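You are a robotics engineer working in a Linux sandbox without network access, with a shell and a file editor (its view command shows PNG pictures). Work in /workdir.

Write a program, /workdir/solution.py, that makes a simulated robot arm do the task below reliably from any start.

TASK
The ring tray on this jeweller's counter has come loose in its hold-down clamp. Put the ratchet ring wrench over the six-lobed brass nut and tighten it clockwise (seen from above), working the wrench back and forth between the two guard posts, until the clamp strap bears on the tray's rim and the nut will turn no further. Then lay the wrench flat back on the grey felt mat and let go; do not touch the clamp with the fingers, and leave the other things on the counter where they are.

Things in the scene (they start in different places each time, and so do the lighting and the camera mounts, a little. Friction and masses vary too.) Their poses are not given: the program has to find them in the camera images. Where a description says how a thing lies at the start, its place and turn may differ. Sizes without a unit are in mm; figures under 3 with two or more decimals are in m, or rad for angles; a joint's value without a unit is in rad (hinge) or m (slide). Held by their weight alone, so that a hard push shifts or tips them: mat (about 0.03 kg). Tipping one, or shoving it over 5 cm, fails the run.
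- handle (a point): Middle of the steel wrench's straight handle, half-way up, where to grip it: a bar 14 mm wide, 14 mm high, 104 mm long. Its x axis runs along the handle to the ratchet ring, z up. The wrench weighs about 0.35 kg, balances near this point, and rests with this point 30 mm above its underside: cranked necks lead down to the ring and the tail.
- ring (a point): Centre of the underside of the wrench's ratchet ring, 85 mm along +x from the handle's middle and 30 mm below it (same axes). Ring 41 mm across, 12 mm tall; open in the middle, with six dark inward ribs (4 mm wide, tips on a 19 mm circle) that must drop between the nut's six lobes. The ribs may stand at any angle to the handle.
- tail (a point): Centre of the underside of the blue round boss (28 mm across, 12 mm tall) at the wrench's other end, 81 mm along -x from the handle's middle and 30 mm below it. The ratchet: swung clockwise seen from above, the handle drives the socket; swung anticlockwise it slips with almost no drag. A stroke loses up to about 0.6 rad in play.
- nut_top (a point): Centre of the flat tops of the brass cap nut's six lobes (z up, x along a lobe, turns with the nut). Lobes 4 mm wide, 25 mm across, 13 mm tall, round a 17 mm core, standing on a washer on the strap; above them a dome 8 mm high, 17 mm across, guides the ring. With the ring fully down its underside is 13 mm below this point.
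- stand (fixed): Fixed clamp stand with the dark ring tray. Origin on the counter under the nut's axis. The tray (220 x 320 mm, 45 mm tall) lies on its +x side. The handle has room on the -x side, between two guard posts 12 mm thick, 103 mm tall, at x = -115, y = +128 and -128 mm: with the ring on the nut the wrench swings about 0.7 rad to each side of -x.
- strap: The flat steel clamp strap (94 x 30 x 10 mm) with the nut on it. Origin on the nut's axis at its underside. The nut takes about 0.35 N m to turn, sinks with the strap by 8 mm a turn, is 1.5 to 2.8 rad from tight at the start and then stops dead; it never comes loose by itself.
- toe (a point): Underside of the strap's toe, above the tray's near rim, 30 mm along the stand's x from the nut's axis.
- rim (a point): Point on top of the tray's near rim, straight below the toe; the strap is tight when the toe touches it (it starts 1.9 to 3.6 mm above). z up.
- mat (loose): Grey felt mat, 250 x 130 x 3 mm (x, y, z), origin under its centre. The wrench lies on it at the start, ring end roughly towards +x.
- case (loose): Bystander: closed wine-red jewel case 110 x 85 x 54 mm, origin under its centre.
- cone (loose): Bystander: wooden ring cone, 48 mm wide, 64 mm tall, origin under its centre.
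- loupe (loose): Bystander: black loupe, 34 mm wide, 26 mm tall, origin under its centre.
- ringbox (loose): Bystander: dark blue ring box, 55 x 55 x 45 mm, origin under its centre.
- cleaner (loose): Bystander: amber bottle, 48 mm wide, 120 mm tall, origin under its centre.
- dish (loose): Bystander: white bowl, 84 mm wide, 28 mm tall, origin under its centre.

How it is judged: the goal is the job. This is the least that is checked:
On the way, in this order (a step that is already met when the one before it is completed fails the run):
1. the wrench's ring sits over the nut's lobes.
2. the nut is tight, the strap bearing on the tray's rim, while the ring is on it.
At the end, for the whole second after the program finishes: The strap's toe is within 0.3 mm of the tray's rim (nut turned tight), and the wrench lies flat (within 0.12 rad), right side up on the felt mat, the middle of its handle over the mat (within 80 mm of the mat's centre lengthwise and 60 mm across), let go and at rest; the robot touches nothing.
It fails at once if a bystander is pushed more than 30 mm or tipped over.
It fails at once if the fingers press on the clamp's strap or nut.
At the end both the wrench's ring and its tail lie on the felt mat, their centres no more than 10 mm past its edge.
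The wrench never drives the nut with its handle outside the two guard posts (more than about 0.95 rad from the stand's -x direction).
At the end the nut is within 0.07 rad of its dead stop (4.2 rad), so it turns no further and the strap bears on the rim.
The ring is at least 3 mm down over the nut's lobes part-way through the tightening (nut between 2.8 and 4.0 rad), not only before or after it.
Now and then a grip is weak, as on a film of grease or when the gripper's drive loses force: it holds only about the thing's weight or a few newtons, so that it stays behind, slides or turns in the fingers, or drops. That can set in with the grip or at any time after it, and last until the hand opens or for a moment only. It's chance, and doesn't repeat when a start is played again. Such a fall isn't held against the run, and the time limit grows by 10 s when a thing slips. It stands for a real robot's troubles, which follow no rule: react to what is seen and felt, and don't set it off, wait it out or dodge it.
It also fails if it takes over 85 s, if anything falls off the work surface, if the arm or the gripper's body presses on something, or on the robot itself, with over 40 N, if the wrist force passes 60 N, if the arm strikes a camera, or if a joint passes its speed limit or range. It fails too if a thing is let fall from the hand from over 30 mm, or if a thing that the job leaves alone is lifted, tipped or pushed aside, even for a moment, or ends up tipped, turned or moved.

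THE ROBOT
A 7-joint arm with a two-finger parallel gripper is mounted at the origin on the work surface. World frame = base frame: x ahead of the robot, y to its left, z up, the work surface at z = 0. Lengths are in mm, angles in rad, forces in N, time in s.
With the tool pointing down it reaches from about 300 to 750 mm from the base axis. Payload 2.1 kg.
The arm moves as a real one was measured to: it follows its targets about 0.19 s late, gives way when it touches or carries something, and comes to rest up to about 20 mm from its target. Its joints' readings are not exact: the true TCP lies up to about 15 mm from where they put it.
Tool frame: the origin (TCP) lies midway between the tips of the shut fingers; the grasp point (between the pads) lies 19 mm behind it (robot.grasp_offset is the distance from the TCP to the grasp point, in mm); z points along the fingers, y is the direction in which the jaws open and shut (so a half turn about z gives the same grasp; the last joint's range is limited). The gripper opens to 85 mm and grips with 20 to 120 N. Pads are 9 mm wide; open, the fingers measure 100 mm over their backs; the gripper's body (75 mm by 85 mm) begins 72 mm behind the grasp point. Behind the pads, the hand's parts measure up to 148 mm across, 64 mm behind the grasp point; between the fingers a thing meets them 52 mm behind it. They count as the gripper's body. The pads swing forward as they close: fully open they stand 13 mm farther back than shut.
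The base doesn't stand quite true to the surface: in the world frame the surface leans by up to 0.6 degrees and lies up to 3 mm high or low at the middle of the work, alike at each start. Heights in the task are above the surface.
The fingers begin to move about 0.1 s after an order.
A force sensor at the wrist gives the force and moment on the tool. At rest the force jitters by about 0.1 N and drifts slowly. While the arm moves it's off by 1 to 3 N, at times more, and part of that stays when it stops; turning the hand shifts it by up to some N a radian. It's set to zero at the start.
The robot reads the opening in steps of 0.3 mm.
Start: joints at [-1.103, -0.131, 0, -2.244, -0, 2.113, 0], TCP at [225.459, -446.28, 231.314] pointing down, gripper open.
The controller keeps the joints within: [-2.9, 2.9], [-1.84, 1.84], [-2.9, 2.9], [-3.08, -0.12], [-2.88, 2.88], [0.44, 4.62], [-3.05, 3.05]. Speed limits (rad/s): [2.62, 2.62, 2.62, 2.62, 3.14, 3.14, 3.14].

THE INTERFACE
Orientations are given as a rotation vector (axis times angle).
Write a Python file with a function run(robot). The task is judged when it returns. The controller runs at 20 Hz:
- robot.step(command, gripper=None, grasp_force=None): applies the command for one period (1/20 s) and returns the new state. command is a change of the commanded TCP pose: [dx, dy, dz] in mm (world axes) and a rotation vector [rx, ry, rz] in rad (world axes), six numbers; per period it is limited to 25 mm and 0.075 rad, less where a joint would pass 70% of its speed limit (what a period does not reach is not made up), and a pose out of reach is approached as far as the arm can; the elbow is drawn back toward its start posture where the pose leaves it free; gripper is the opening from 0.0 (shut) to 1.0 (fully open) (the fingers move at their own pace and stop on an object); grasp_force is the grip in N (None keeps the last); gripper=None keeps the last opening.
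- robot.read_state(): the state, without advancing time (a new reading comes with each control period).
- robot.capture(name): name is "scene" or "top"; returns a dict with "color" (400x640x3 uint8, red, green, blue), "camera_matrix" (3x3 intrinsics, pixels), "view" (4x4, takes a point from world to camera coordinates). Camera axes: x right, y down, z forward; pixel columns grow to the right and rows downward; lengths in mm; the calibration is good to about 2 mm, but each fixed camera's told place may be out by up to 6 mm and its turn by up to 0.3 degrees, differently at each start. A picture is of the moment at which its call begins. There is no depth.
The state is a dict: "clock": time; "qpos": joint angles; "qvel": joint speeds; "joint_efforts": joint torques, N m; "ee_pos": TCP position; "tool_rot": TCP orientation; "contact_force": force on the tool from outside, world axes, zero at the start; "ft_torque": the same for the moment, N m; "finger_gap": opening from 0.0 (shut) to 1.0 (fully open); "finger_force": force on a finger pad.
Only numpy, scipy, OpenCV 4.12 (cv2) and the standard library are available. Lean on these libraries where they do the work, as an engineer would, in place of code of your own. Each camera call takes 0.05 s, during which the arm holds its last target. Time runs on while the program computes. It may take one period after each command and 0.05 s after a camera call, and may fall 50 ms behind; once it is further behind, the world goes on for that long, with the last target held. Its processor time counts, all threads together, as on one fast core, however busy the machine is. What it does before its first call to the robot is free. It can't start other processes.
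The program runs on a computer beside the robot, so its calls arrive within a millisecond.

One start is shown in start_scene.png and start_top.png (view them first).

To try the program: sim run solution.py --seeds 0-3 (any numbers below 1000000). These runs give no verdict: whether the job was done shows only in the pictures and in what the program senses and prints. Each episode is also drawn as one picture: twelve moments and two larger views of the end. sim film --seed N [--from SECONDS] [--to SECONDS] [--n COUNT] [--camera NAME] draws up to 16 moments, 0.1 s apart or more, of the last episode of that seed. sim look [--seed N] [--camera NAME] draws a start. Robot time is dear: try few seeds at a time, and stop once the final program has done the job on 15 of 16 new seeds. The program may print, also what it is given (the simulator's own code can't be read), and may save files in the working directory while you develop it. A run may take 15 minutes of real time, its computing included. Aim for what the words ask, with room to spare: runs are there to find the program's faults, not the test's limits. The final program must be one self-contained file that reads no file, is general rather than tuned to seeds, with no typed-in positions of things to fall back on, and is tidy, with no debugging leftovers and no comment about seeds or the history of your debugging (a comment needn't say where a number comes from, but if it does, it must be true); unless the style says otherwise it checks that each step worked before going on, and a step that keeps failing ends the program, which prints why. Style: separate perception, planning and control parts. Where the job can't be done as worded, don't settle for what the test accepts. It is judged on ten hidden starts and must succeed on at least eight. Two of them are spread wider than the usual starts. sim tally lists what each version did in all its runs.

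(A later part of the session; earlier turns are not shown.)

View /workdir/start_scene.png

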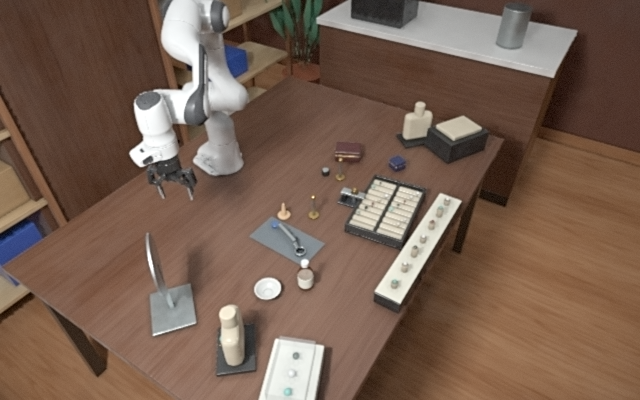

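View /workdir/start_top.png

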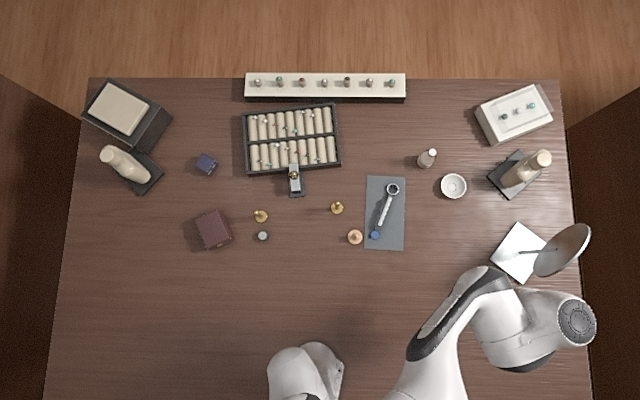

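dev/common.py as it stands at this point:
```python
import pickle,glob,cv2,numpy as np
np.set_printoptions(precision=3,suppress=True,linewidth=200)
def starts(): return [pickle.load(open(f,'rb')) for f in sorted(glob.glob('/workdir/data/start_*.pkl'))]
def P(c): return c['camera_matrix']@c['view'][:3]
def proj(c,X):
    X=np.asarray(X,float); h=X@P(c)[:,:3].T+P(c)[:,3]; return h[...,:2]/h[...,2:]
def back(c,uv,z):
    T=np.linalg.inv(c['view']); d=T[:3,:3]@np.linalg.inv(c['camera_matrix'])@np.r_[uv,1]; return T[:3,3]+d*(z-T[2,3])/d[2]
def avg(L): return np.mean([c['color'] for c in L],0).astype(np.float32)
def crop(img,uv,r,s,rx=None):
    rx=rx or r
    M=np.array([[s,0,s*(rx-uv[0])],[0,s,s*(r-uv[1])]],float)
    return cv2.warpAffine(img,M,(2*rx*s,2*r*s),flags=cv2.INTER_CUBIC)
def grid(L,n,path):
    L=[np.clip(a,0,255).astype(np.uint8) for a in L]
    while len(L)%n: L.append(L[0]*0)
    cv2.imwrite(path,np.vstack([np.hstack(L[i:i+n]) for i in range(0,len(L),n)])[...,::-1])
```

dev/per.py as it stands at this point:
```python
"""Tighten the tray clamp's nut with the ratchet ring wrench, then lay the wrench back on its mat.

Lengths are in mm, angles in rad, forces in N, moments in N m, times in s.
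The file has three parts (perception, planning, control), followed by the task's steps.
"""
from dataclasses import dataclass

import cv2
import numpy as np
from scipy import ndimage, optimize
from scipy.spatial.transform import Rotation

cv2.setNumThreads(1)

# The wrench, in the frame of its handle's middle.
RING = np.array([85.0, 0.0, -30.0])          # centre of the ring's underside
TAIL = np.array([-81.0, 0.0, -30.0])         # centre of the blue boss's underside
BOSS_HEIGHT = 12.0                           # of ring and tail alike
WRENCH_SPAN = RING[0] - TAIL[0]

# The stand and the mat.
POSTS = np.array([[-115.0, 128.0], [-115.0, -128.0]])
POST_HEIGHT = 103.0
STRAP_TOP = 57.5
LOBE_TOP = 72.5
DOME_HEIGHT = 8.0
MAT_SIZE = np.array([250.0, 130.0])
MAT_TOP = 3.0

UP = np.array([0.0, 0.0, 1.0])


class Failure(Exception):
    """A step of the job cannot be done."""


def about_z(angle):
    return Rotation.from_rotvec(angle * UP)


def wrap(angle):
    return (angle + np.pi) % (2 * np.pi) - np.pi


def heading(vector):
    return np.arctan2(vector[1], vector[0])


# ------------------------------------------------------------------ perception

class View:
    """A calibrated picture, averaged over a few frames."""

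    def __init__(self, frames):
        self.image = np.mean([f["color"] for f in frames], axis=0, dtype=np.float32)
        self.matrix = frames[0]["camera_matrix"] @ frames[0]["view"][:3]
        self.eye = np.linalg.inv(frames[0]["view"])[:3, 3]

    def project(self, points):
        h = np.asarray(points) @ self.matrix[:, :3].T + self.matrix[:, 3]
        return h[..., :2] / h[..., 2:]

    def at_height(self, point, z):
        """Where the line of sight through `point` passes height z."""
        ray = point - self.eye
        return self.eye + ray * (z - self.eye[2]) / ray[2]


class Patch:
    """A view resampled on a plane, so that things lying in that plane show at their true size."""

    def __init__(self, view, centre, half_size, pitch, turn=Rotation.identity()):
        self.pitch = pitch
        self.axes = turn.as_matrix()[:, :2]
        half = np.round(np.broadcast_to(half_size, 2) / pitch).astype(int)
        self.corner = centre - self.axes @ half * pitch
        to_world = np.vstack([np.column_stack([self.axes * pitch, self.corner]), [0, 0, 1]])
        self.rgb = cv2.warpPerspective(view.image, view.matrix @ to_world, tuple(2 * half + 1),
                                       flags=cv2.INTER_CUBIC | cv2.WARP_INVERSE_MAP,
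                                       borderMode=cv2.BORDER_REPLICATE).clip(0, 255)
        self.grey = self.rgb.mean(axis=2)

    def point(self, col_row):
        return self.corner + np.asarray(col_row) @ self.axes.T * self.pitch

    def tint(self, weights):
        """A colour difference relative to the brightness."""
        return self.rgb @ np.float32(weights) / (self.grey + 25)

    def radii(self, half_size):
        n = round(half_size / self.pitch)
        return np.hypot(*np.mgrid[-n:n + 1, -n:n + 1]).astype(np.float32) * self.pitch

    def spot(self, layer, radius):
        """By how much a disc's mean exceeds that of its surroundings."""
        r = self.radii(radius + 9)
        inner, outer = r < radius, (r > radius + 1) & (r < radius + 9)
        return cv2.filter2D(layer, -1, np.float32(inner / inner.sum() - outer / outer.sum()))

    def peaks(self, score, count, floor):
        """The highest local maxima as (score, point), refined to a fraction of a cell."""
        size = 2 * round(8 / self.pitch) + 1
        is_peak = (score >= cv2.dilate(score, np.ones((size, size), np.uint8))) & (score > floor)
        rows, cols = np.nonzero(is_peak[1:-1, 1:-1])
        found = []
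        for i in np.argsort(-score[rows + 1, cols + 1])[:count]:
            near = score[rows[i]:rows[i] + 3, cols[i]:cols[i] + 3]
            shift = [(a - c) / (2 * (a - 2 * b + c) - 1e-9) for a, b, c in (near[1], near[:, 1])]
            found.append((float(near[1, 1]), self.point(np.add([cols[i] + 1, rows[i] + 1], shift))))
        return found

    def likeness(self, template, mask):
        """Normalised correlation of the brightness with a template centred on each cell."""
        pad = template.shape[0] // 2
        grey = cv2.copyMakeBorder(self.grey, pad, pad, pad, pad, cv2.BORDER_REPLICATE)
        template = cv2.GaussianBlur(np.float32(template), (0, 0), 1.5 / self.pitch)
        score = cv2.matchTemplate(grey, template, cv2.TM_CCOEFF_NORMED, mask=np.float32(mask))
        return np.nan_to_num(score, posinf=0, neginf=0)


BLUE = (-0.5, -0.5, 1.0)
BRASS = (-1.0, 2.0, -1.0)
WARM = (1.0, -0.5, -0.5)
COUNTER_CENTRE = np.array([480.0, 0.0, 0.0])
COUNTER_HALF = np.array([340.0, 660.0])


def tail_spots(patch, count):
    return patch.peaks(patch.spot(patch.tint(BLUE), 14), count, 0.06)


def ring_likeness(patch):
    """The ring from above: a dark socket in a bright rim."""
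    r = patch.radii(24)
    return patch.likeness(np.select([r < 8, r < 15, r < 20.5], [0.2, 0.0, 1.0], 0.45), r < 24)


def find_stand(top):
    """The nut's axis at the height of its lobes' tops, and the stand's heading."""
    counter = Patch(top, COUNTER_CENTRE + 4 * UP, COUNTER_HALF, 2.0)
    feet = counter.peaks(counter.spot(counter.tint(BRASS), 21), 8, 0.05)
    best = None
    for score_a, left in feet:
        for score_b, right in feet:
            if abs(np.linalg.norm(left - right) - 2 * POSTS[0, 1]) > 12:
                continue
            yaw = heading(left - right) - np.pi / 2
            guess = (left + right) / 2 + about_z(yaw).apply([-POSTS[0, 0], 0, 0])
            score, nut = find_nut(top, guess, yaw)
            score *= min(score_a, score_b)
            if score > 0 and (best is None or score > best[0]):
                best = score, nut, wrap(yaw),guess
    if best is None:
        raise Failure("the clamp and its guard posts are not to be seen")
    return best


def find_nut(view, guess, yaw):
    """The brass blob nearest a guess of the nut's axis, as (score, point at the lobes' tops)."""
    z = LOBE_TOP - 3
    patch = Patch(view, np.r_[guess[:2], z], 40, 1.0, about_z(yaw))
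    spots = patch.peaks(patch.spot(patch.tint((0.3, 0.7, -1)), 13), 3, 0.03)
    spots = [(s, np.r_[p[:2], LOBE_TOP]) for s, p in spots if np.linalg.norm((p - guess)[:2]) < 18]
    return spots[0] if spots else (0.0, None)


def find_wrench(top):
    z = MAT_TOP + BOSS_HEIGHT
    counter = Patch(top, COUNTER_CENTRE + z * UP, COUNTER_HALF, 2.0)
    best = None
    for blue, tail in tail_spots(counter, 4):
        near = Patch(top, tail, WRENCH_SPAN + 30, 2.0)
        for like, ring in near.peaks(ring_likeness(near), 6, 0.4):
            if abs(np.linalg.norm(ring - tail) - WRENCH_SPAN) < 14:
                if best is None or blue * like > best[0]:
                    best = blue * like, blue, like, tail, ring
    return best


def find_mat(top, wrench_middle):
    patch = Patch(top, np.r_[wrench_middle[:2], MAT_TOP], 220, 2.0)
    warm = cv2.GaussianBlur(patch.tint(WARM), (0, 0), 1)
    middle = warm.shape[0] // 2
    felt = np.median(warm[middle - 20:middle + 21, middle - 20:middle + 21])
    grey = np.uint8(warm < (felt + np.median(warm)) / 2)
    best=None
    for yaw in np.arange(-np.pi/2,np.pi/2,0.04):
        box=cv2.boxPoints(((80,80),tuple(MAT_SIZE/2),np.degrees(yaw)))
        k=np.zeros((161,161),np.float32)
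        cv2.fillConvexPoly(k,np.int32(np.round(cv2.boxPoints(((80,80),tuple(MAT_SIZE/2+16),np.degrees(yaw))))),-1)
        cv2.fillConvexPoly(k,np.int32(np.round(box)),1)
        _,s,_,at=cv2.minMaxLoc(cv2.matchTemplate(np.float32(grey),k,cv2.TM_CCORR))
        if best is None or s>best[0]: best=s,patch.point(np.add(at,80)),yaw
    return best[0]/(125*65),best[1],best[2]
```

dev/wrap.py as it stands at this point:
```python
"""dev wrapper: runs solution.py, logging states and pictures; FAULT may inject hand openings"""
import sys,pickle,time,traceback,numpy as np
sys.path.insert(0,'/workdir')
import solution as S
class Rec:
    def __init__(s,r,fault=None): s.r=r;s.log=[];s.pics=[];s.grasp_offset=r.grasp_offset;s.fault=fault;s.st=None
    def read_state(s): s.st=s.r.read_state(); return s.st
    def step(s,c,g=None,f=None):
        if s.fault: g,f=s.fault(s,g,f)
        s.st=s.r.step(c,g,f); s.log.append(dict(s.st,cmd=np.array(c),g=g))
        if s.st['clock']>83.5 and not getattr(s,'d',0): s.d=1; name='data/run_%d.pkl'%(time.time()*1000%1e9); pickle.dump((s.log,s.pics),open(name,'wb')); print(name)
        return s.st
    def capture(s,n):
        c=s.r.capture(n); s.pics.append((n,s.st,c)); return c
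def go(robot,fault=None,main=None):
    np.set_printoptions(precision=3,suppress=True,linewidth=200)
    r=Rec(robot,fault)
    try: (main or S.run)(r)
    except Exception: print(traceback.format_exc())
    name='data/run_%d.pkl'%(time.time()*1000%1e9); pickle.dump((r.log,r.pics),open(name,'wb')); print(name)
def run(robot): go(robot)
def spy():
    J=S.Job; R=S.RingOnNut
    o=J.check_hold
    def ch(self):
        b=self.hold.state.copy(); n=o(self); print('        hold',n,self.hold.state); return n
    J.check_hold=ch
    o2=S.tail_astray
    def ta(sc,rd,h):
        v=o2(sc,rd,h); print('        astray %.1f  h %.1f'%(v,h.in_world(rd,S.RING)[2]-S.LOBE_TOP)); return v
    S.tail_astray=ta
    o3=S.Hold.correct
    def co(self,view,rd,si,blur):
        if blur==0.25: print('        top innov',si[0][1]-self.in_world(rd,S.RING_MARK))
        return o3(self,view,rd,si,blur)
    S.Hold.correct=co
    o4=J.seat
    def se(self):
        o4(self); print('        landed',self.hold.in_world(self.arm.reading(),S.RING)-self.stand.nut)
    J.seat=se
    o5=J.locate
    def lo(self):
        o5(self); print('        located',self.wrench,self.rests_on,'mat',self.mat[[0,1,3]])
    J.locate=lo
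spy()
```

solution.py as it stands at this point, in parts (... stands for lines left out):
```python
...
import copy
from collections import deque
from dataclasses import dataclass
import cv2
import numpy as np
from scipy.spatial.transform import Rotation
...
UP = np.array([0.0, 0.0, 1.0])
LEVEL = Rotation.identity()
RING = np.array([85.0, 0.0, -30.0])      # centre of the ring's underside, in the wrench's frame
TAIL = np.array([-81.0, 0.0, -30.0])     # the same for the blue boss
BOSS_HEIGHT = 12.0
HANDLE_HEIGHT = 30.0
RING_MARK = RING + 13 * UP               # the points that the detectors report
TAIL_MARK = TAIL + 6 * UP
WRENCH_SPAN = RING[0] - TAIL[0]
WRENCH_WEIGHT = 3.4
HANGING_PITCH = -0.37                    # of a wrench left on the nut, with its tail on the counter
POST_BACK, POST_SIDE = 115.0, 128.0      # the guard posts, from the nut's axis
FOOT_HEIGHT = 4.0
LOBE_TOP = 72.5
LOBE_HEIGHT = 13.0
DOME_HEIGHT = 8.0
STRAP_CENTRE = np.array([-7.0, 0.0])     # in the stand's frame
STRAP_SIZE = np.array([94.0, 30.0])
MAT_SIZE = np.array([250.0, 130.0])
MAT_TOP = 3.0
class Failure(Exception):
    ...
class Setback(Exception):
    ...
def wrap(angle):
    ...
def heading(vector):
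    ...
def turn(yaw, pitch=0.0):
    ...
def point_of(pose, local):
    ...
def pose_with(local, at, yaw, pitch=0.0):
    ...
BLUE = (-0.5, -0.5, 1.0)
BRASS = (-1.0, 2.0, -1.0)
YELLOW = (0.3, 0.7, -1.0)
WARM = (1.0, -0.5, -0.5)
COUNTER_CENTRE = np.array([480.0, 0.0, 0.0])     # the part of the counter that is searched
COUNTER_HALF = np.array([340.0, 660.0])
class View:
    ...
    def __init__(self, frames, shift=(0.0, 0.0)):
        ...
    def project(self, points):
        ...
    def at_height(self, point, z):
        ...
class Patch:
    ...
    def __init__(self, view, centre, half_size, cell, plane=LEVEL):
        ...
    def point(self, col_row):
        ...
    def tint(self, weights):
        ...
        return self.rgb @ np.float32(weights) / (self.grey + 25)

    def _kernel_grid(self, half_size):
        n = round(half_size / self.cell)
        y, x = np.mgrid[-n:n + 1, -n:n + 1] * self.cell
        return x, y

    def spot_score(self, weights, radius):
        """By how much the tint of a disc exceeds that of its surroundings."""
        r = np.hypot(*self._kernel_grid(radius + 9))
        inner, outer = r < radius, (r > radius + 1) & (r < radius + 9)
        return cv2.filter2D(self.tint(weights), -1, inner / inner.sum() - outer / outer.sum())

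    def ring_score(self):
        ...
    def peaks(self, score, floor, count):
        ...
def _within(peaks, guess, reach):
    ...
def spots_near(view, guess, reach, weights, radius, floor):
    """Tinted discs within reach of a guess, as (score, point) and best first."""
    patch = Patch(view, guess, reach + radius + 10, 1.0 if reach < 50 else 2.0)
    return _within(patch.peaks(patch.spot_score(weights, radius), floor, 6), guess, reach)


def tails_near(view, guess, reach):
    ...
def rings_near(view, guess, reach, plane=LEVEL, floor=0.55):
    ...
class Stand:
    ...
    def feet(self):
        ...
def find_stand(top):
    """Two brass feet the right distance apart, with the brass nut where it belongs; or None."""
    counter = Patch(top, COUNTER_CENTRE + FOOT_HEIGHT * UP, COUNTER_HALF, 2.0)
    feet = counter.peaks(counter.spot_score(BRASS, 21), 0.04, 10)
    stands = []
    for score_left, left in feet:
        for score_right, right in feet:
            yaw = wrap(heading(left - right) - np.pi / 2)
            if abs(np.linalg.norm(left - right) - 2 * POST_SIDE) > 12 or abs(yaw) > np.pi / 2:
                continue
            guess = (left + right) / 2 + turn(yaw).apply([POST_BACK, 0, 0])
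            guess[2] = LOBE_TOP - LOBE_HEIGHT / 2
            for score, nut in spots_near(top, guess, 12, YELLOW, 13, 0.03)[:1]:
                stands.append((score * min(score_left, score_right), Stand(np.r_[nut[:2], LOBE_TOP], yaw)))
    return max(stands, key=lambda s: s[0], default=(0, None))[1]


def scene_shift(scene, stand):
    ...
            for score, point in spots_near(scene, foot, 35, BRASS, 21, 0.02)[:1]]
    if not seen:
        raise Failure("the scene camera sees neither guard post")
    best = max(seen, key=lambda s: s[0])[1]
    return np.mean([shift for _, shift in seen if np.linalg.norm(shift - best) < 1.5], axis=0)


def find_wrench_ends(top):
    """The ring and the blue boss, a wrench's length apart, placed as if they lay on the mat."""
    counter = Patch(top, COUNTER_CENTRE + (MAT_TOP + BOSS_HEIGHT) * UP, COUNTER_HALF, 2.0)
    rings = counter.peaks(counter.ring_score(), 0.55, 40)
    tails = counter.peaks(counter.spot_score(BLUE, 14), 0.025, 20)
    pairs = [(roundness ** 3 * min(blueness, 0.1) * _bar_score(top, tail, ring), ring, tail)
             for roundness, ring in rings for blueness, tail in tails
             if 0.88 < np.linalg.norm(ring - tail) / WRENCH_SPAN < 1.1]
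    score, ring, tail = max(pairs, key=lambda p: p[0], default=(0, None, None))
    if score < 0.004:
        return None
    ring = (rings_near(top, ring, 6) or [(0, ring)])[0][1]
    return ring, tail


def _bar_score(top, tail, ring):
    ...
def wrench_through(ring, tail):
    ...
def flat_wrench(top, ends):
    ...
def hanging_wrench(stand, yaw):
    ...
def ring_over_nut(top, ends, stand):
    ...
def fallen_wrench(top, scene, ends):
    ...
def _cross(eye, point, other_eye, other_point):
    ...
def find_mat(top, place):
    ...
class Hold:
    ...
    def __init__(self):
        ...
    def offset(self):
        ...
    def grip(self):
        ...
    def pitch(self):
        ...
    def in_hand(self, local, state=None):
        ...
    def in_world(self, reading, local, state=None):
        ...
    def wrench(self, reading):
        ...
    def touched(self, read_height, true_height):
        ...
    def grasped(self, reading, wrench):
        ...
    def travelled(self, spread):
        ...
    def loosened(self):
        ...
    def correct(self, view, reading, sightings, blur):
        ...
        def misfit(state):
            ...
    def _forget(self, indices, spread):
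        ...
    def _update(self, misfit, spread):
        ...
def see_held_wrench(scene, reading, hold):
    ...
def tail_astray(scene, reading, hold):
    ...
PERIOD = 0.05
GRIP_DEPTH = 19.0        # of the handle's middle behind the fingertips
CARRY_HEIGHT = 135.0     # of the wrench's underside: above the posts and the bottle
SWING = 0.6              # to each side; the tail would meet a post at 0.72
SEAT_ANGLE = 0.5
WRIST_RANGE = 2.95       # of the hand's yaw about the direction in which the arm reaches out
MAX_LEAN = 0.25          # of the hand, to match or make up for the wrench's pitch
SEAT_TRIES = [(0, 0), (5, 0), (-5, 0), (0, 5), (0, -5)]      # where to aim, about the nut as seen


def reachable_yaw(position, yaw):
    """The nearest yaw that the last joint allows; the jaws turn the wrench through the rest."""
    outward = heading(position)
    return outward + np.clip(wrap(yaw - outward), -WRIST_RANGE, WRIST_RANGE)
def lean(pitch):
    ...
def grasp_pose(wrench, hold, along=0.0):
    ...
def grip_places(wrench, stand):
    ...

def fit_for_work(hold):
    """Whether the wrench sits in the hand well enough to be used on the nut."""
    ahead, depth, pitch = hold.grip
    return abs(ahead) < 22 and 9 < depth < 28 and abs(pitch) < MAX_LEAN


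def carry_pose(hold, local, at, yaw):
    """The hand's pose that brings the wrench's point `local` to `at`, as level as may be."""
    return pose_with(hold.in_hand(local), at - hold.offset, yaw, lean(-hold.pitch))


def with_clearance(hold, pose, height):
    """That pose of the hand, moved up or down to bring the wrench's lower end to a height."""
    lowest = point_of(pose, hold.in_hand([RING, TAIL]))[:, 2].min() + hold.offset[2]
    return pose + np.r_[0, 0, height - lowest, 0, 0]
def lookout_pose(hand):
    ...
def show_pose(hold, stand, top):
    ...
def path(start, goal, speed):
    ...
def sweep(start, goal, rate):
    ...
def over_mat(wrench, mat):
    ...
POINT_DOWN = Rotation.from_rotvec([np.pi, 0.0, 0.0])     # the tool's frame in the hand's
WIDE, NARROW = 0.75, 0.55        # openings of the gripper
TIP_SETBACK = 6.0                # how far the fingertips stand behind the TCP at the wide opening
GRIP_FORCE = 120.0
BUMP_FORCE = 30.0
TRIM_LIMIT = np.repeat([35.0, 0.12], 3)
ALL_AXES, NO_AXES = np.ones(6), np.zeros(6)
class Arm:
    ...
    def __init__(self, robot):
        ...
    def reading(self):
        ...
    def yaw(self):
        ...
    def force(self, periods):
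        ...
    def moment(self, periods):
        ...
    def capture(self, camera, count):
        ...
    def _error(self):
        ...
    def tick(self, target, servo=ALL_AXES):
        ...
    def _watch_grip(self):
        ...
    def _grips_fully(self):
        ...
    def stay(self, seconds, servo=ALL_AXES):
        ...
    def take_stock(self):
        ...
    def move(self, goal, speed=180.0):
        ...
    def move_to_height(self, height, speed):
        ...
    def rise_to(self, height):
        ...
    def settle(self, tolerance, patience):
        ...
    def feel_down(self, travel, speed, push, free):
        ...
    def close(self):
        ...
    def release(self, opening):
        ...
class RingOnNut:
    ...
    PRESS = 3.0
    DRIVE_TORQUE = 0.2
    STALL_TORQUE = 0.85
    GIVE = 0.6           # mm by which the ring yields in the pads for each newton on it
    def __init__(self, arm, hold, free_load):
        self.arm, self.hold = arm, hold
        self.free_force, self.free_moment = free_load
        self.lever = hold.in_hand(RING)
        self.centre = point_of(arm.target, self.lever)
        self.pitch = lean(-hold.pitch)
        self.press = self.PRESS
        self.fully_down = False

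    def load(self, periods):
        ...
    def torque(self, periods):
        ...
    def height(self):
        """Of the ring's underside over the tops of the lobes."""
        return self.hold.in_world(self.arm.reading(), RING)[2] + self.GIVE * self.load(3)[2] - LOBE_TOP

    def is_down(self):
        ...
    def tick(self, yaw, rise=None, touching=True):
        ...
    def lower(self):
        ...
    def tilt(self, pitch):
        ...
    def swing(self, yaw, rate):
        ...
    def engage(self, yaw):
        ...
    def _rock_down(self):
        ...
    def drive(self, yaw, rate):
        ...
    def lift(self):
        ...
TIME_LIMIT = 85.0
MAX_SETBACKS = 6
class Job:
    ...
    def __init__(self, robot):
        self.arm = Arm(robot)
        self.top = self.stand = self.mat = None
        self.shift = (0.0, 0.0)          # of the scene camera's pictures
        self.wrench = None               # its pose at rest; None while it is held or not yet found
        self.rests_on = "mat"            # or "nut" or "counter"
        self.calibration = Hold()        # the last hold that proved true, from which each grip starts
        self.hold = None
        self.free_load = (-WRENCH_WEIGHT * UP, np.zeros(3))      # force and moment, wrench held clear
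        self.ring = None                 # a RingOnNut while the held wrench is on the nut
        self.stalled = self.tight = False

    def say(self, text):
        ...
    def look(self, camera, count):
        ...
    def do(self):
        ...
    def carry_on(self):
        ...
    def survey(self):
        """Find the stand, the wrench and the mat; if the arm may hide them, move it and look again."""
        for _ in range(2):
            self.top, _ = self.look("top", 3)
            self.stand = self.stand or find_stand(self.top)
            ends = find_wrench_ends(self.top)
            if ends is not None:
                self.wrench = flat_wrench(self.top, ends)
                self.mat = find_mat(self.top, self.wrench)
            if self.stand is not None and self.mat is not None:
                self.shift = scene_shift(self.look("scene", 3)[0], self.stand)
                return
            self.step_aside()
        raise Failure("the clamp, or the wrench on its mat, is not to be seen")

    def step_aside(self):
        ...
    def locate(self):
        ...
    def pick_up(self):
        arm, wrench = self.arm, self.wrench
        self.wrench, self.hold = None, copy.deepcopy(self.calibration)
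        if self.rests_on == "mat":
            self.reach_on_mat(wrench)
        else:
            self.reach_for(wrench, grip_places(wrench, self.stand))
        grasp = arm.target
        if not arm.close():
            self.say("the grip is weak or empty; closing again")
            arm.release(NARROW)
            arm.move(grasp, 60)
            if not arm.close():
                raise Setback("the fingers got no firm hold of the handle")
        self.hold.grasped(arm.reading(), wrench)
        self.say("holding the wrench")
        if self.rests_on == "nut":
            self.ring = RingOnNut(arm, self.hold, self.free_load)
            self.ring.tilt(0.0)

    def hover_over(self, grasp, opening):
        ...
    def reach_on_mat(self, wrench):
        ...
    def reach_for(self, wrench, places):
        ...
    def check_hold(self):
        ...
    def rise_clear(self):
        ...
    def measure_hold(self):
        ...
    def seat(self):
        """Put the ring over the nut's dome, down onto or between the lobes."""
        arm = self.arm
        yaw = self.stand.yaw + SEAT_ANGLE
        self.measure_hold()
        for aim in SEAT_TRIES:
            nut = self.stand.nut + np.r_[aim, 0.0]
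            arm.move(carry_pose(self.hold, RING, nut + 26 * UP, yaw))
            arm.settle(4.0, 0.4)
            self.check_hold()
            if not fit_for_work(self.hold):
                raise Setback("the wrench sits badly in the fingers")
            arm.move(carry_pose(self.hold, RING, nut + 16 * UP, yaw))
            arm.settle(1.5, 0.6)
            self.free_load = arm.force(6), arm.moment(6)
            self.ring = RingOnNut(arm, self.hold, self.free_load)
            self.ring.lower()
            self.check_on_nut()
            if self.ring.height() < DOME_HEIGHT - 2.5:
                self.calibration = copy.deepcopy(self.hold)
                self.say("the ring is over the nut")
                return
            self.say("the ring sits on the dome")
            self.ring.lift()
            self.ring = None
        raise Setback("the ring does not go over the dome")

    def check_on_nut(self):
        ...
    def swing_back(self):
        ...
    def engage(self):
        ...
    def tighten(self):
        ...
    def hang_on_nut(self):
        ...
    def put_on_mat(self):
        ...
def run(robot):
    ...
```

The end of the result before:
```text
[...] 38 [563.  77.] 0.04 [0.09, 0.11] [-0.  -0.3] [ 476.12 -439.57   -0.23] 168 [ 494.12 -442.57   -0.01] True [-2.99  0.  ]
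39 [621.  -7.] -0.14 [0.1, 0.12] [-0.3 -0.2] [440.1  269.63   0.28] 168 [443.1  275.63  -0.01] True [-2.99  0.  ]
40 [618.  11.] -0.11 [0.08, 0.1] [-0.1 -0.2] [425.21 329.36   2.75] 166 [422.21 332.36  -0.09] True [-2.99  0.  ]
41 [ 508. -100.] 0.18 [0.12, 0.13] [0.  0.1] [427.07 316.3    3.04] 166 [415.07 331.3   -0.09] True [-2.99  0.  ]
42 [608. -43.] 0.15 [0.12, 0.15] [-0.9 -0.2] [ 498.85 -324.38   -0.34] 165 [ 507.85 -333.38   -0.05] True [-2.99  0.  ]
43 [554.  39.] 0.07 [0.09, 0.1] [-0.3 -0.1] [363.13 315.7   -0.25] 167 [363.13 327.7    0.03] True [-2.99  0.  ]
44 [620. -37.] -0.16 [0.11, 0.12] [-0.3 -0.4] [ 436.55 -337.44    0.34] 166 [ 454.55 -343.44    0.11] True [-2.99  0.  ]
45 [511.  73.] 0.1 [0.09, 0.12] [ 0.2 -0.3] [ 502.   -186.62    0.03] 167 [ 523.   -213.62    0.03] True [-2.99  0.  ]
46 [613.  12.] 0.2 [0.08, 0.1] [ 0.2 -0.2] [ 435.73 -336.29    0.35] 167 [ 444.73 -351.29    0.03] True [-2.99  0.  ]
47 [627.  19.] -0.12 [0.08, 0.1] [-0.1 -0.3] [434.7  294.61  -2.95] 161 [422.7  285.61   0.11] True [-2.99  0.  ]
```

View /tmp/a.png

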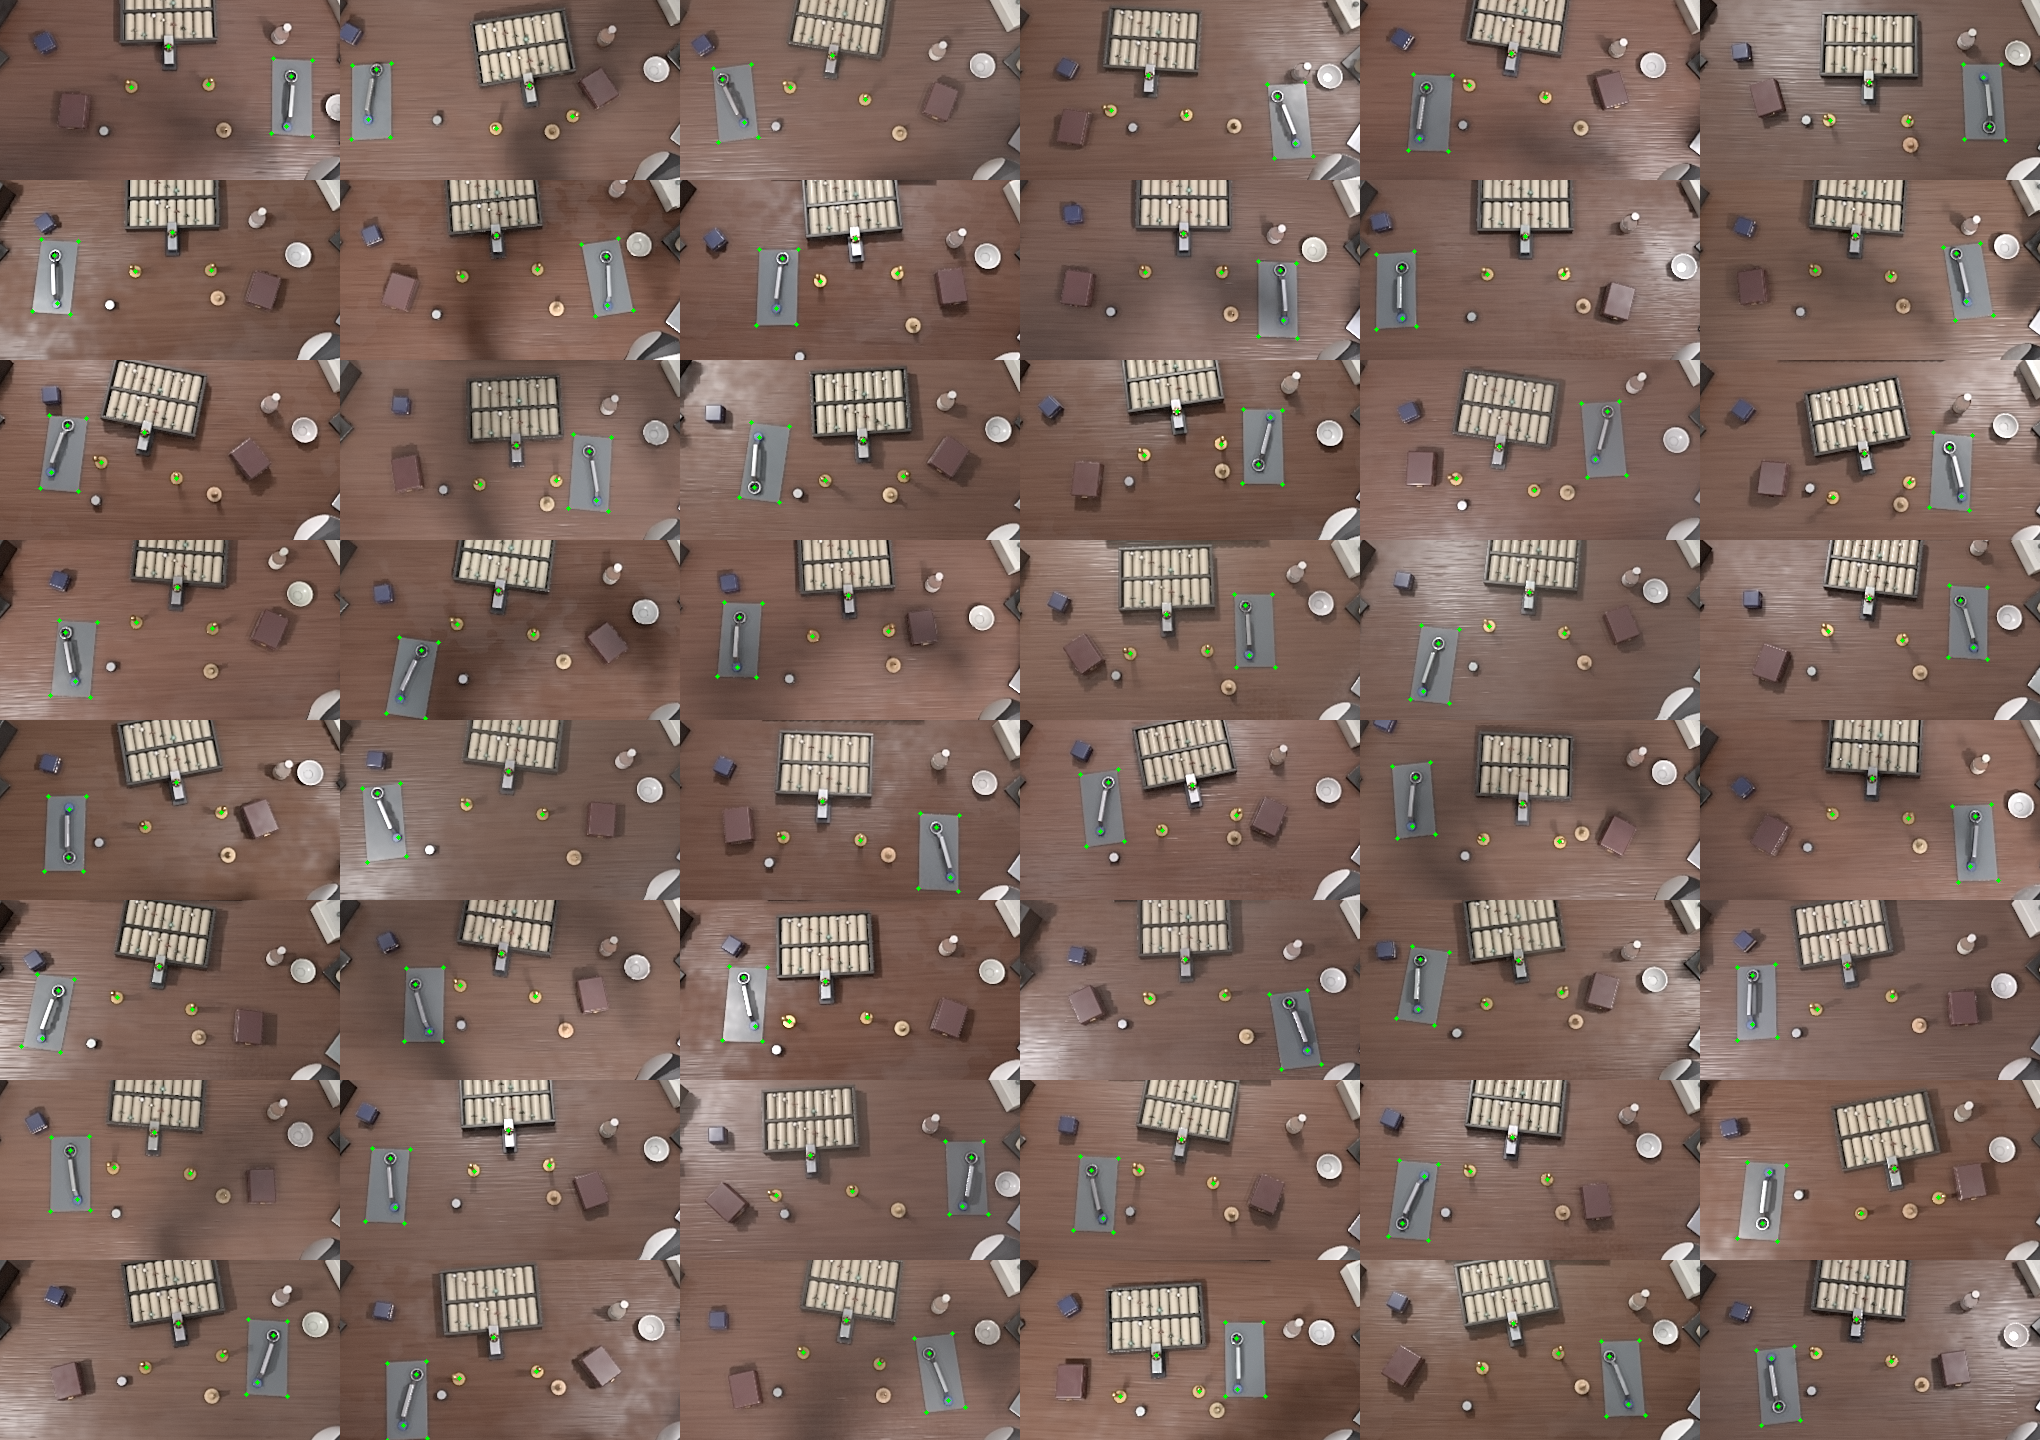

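```bash
cd /workdir/dev; cat > t8.py <<'E'
from common import *
import sys; sys.path.insert(0,'/workdir')
import solution as S
A=[];acc=[]
for i,d in enumerate(starts()):
    top=S.View(d['top']); st=S.find_stand(top)
    p=S.Patch(top,np.r_[st.nut[:2],5]+S.turn(st.yaw).apply([-140,0,0]),(150,230),2.0,S.turn(st.yaw))
    b=p.rgb[...,0]-p.rgb[...,2]*0.5
    r=np.hypot(*p._kernel_grid(33)); k=(r<23)/(r<23).sum()-((r>26)&(r<33))/((r>26)&(r<33)).sum()
    sc=cv2.filter2D(np.log(b.clip(5)),-1,k)
    out=[]
    for s,X in p.peaks(sc,0.2,5):
        L=S.turn(st.yaw).inv().apply(X-st.nut)
        if L[0]<-40 and min(np.linalg.norm(X-f) for f in st.feet())>25:
            c=((X-p.corner)@p.axes/2).round().astype(int); col=p.rgb[c[1]-7:c[1]+8,c[0]-7:c[0]+8].mean((0,1))
            out.append((round(s,2),round(np.hypot(*L[:2])),round(np.arctan2(-L[1],-L[0]),2),col.round()))
    print(i,out)
    im=p.rgb.copy(); c=(st.nut-p.corner)@p.axes/2
    for rr in (152,180): cv2.ellipse(im,tuple(np.int32(c)),(rr//2,rr//2),0,180-39,180+39,(0,255,0),1)
    A.append(np.rot90(im))
grid(A,8,'/tmp/a.png')
E
python3 t8.py
```

View /tmp/a.png

```text
0 [(0.68, 284, np.float64(0.59), array([200., 171., 138.], dtype=float32))]
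1 []
2 [(0.26, 235, np.float64(-0.62), array([151., 140., 139.], dtype=float32)), (0.23, 245, np.float64(-1.1), array([135., 113., 114.], dtype=float32))]
3 [(0.34, 337, np.float64(0.6), array([nan, nan, nan], dtype=float32)), (0.23, 80, np.float64(-0.02), array([127., 104.,  96.], dtype=float32))]
4 [(0.44, 277, np.float64(0.73), array([198., 163., 132.], dtype=float32))]
5 [(0.6, 207, np.float64(0.43), array([189., 162., 132.], dtype=float32))]
6 []
7 [(0.61, 283, np.float64(0.72), array([197., 160., 131.], dtype=float32)), (0.28, 245, np.float64(-0.84), array([169., 156., 151.], dtype=float32))]
8 []
9 [(0.56, 280, np.float64(0.46), array([199., 167., 137.], dtype=float32))]
10 []
11 [(0.61, 228, np.float64(0.4), array([201., 166., 135.], dtype=float32))]
12 [(0.55, 189, np.float64(0.44), array([160., 134., 110.], dtype=float32))]
13 [(0.22, 113, np.float64(-0.64), array([166., 156., 152.], dtype=float32))]
14 []
15 []
16 [(0.53, 315, np.float64(0.57), array([154., 128., 104.], dtype=float32))]
17 [(0.69, 163, np.float64(0.33), array([159., 133., 105.], dtype=float32))]
18 []
19 []
20 []
21 [(0.63, 232, np.float64(0.61), array([174., 138., 111.], dtype=float32))]
22 [(0.57, 256, np.float64(0.61), array([200., 167., 136.], dtype=float32))]
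23 [(0.53, 309, np.float64(0.61), array([217., 184., 151.], dtype=float32))]
24 []
25 [(0.61, 299, np.float64(0.55), array([170., 140., 113.], dtype=float32))]
26 [(0.46, 291, np.float64(0.71), array([169., 141., 117.], dtype=float32)), (0.21, 75, np.float64(-0.05), array([120.,  97.,  90.], dtype=float32))]
27 [(0.5, 275, np.float64(0.7), array([160., 131., 105.], dtype=float32))]
28 []
29 [(0.46, 212, np.float64(0.45), array([200., 174., 145.], dtype=float32))]
30 [(0.63, 191, np.float64(0.43), array([184., 156., 124.], dtype=float32))]
31 [(0.55, 235, np.float64(0.53), array([164., 139., 111.], dtype=float32))]
32 [(0.38, 252, np.float64(1.14), array([nan, nan, nan], dtype=float32))]
33 [(0.5, 199, np.float64(0.45), array([173., 146., 119.], dtype=float32)), (0.2, 81, np.float64(-0.0), array([120.,  94.,  84.], dtype=float32))]
34 [(0.43, 289, np.float64(0.47), array([169., 142., 113.], dtype=float32)), (0.2, 341, np.float64(-0.67), array([160., 144., 140.], dtype=float32))]
35 [(0.38, 295, np.float64(0.87), array([nan, nan, nan], dtype=float32))]
36 [(0.49, 268, np.float64(0.53), array([182., 148., 117.], dtype=float32))]
37 [(0.52, 305, np.float64(0.68), array([173., 144., 118.], dtype=float32))]
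38 [(0.53, 290, np.float64(0.77), array([176., 147., 123.], dtype=float32))]
39 [(0.56, 292, np.float64(0.74), array([179., 151., 124.], dtype=float32))]
40 [(0.52, 284, np.float64(0.44), array([183., 156., 126.], dtype=float32))]
41 []
42 [(0.41, 274, np.float64(0.95), array([nan, nan, nan], dtype=float32))]
43 [(0.37, 215, np.float64(0.5), array([152., 126., 102.], dtype=float32))]
44 [(0.48, 219, np.float64(1.17), array([194., 165., 133.], dtype=float32))]
45 [(0.48, 268, np.float64(0.69), array([195., 170., 140.], dtype=float32))]
46 [(0.49, 262, np.float64(0.68), array([174., 148., 122.], dtype=float32))]
47 [(0.23, 303, np.float64(0.8), array([nan, nan, nan], dtype=float32))]
48 [(0.32, 271, np.float64(0.96), array([nan, nan, nan], dtype=float32)), (0.28, 272, np.float64(-0.74), array([183., 173., 171.], dtype=float32))]
49 [(0.75, 321, np.float64(0.64), array([196., 168., 137.], dtype=float32))]
50 [(0.44, 269, np.float64(0.63), array([172., 143., 118.], dtype=float32))]
51 [(0.67, 302, np.float64(0.72), array([202., 166., 139.], dtype=float32))]
52 []
53 [(0.47, 262, np.float64(0.54), array([168., 138., 112.], dtype=float32)), (0.24, 72, np.float64(-0.49), array([131., 112., 106.], dtype=float32))]
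54 []
55 [(0.46, 290, np.float64(0.78), array([178., 149., 121.], dtype=float32))]
56 [(0.46, 288, np.float64(0.72), array([166., 138., 112.], dtype=float32))]
57 [(0.49, 141, np.float64(0.19), array([183., 150., 122.], dtype=float32))]
58 [(0.58, 250, np.float64(0.28), array([187., 159., 129.], dtype=float32)), (0.25, 269, np.float64(-1.0), array([178., 168., 168.], dtype=float32))]
59 [(0.59, 260, np.float64(0.84), array([192., 161., 135.], dtype=float32))]
60 [(0.55, 266, np.float64(0.62), array([180., 149., 124.], dtype=float32))]
61 [(0.45, 255, np.float64(0.79), array([186., 164., 133.], dtype=float32))]
62 [(0.64, 300, np.float64(0.65), array([184., 156., 128.], dtype=float32))]
63 [(0.31, 290, np.float64(0.9), array([nan, nan, nan], dtype=float32)), (0.26, 76, np.float64(-0.05), array([107.,  85.,  78.], dtype=float32))]
/workdir/dev/t8.py:15: RuntimeWarning: Mean of empty slice.
  c=((X-p.corner)@p.axes/2).round().astype(int); col=p.rgb[c[1]-7:c[1]+8,c[0]-7:c[0]+8].mean((0,1))
numpy/_core/_methods.py:136: RuntimeWarning: invalid value encountered in divide
  ret = um.true_divide(
```

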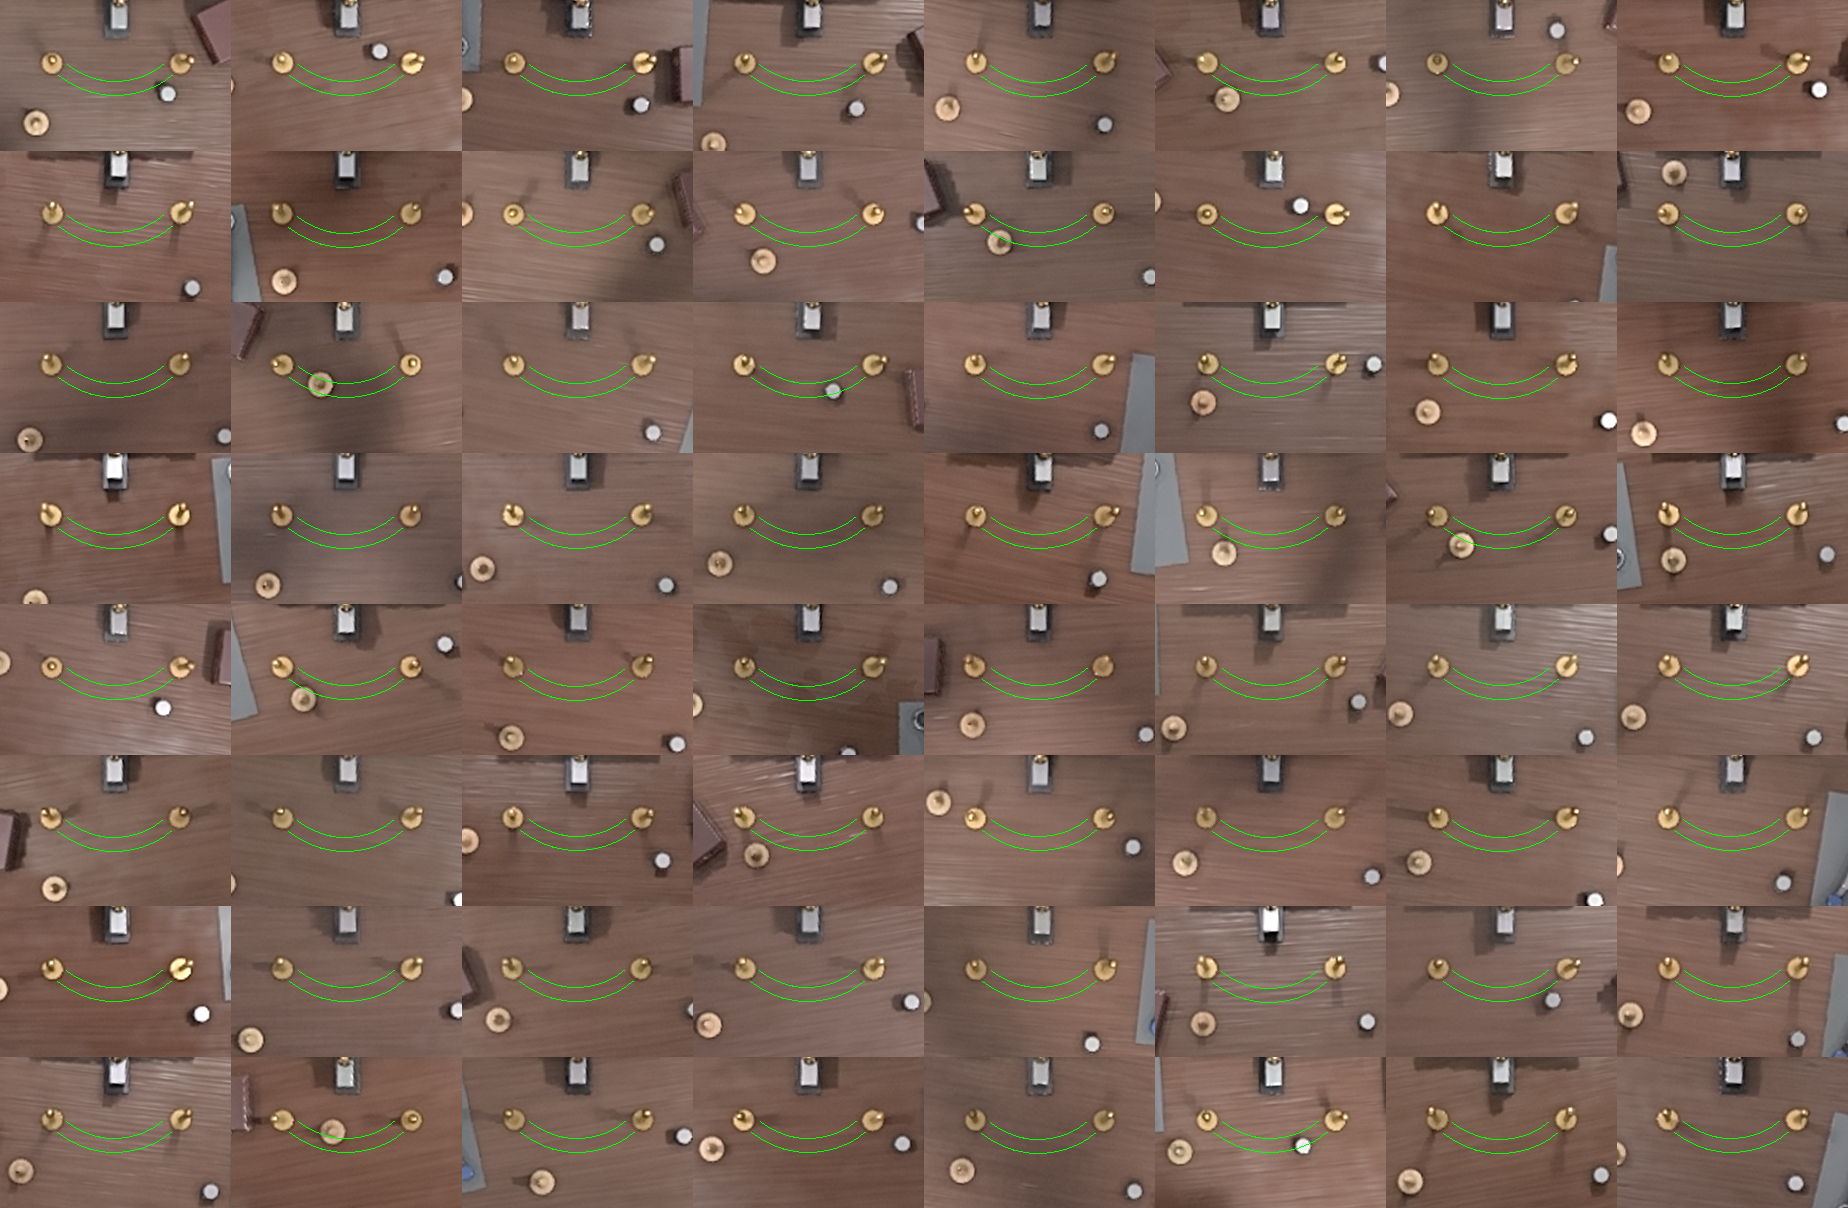

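```bash
cd /workdir; python3 - <<'E'
s=open('solution.py').read()
def rep(a,b,new):
    global s
    i=s.index(a); j=s.index(b,i) if b else len(s); s=s[:i]+new+s[j:]
def sub(a,b):
    global s
    assert s.count(a)==1,(a,s.count(a)); s=s.replace(a,b)
sub('''    def spot_score(self, weights, radius):
        """By how much the tint of a disc exceeds that of its surroundings."""''','''    def spot_score(self, layer, radius):
        """By how much a layer's mean over a disc exceeds that over its surroundings."""''')
sub("cv2.filter2D(self.tint(weights), -1,","cv2.filter2D(layer, -1,")
sub("patch.spot_score(weights, radius)","patch.spot_score(patch.tint(weights), radius)")
sub("counter.spot_score(BRASS, 21)","counter.spot_score(counter.tint(BRASS), 21)")
sub("counter.spot_score(BLUE, 14)","counter.spot_score(counter.tint(BLUE), 14)")
sub('''def find_wrench_ends(top):''','''def find_cones(top, stand):
    """Whatever looks like the ring cone's pale wooden foot on the handle's side of the stand."""
    centre = np.r_[stand.nut[:2], FOOT_HEIGHT] + turn(stand.yaw).apply([-160.0, 0.0, 0.0])
    patch = Patch(top, centre, (110, 180), 2.0, turn(stand.yaw))
    wood = np.log(np.maximum(patch.rgb @ np.float32([1.0, 0.0, -0.5]), 5))
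    return [point for _, point in patch.peaks(patch.spot_score(wood, 24), 0.27, 6)
            if min(np.linalg.norm(point - foot) for foot in stand.feet()) > 25]


def find_wrench_ends(top):''')
sub('''SEAT_TRIES =''','''TAIL_UP = 0.14           # the wrench's pitch on the nut when its tail has to pass over the ring cone
SEAT_TRIES =''')
sub('''def carry_pose(hold, local, at, yaw):
    """The hand's pose that brings the wrench's point `local` to `at`, as level as may be."""
    return pose_with(hold.in_hand(local), at - hold.offset, yaw, lean(-hold.pitch))
''','''def working_pitch(stand, cones):
    """Level on the nut, the tail is lower than the cone's tip; it is raised if that is in its way."""
    for cone in cones:
        towards_nut = (stand.nut - cone)[:2]
        in_sector = abs(wrap(heading(towards_nut) - stand.yaw)) < SWING + 0.25
        if in_sector and abs(np.linalg.norm(towards_nut) - WRENCH_SPAN) < 36:
            return TAIL_UP
    return 0.0


def carry_pose(hold, local, at, yaw, pitch=0.0):
    """The hand's pose that brings the wrench's point `local` to `at`, as near that pitch as may be."""
    return pose_with(hold.in_hand(local), at - hold.offset, yaw, lean(pitch - hold.pitch))
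''')
sub("        self.pitch = lean(-hold.pitch)\n","        self.pitch = arm.target[4]\n")
sub('''        """Of the ring's underside over the tops of the lobes."""
        return self.hold.in_world(self.arm.reading(), RING)[2] + self.GIVE * self.load(3)[2] - LOBE_TOP
''','''        """Of the ring's underside, where it bears, over the tops of the lobes."""
        edges = self.hold.in_world(self.arm.reading(), RING + [[15, 0, 0], [-15, 0, 0]])
        return edges[:, 2].min() + self.GIVE * self.load(3)[2] - LOBE_TOP
''')
sub('''        self.stalled = self.tight = False
''','''        self.pitch = 0.0                 # of the wrench on the nut
        self.stalled = self.tight = False
''')
sub('''3)[0], self.stand)
                return''','''3)[0], self.stand)
                self.pitch = working_pitch(self.stand, find_cones(self.top, self.stand))
                return''')
sub("self.ring.tilt(0.0)","self.ring.tilt(self.pitch)")
sub("nut + 26 * UP, yaw))","nut + 26 * UP, yaw, self.pitch))")
sub("nut + 16 * UP, yaw))","nut + 16 * UP, yaw, self.pitch))")
open('solution.py','w').write(s)
s=open('dev/wrap.py').read()
s=s.replace("v=o2(sc,rd,h); print('        astray %.1f  h %.1f'%(v,h.in_world(rd,S.RING)[2]-S.LOBE_TOP))","v=o2(sc,rd,h); d=h.in_world(rd,S.TAIL_MARK); t=S.tails_near(sc,d,70); print('        astray %.1f  h %.1f  tail z %.1f'%(v,h.in_world(rd,S.RING)[2]-S.LOBE_TOP,d[2]-6),sc.project(t[0][1])-sc.project(d) if t else None)")
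open('dev/wrap.py','w').write(s)
E
cd dev; python3 - <<'E'
from common import *
import sys; sys.path.insert(0,'/workdir')
import solution as S
for i,d in enumerate(starts()):
    top=S.View(d['top']); st=S.find_stand(top); c=S.find_cones(top,st)
    if S.working_pitch(st,c): print(i,st,[np.linalg.norm((st.nut-x)[:2]) for x in c])
E
cd ..; cat > dev/who.py <<'E'
import sys; sys.path.insert(0,'/workdir')
import solution as S
def run(robot):
    top=S.View([robot.capture('top')]); st=S.find_stand(top); print(st,S.working_pitch(st,S.find_cones(top,st)))
E
sim run dev/who.py --seeds 100-103 | grep -e ^seed -e Stand;  sim run dev/who.py --seeds 140-143 | grep -e ^seed -e Stand
```

```text
12 Stand(nut=array([514.011, -74.111,  72.5  ]), yaw=np.float64(0.04555602483201682)) [np.float64(188.98829741172605)]
17 Stand(nut=array([509.281, -93.533,  72.5  ]), yaw=np.float64(0.1471034576589716)) [np.float64(162.53445800857057)]
30 Stand(nut=array([529.1  , -73.892,  72.5  ]), yaw=np.float64(0.07321429541909374)) [np.float64(190.61450513759138)]
33 Stand(nut=array([520.395,  -0.454,  72.5  ]), yaw=np.float64(0.185928531330823)) [np.float64(199.03952338191505)]
57 Stand(nut=array([508.447, -99.592,  72.5  ]), yaw=np.float64(0.1823452927935385)) [np.float64(141.48444483480523)]
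seed 100: ran (1.35 s)
    Stand(nut=array([628.06858728,  -1.46236585,  72.5       ]), yaw=np.float64(-0.1835680629357892)) 0.0
seed 101: ran (1.35 s)
    Stand(nut=array([636.98562661, -11.06991362,  72.5       ]), yaw=np.float64(0.03836897024234798)) 0.0
seed 102: ran (1.35 s)
    Stand(nut=array([577.00042327,  89.68823397,  72.5       ]), yaw=np.float64(-0.08127776478256798)) 0.0
seed 103: ran (1.35 s)
    Stand(nut=array([509.35445554, -93.64492007,  72.5       ]), yaw=np.float64(0.1470706372209345)) 0.14
seed 140: ran (1.35 s)
    Stand(nut=array([617.96268861,  10.6000389 ,  72.5       ]), yaw=np.float64(-0.10750358321385267)) 0.0
seed 141: ran (1.35 s)
    Stand(nut=array([607.61086002, -42.69343477,  72.5       ]), yaw=np.float64(0.15136026683841264)) 0.0
seed 142: ran (1.35 s)
    Stand(nut=array([508.47952741, -99.58987865,  72.5       ]), yaw=np.float64(0.18237090264625522)) 0.14
seed 143: ran (1.35 s)
    Stand(nut=array([553.84873074,  38.95696751,  72.5       ]), yaw=np.float64(0.07134688491795504)) 0.0
```

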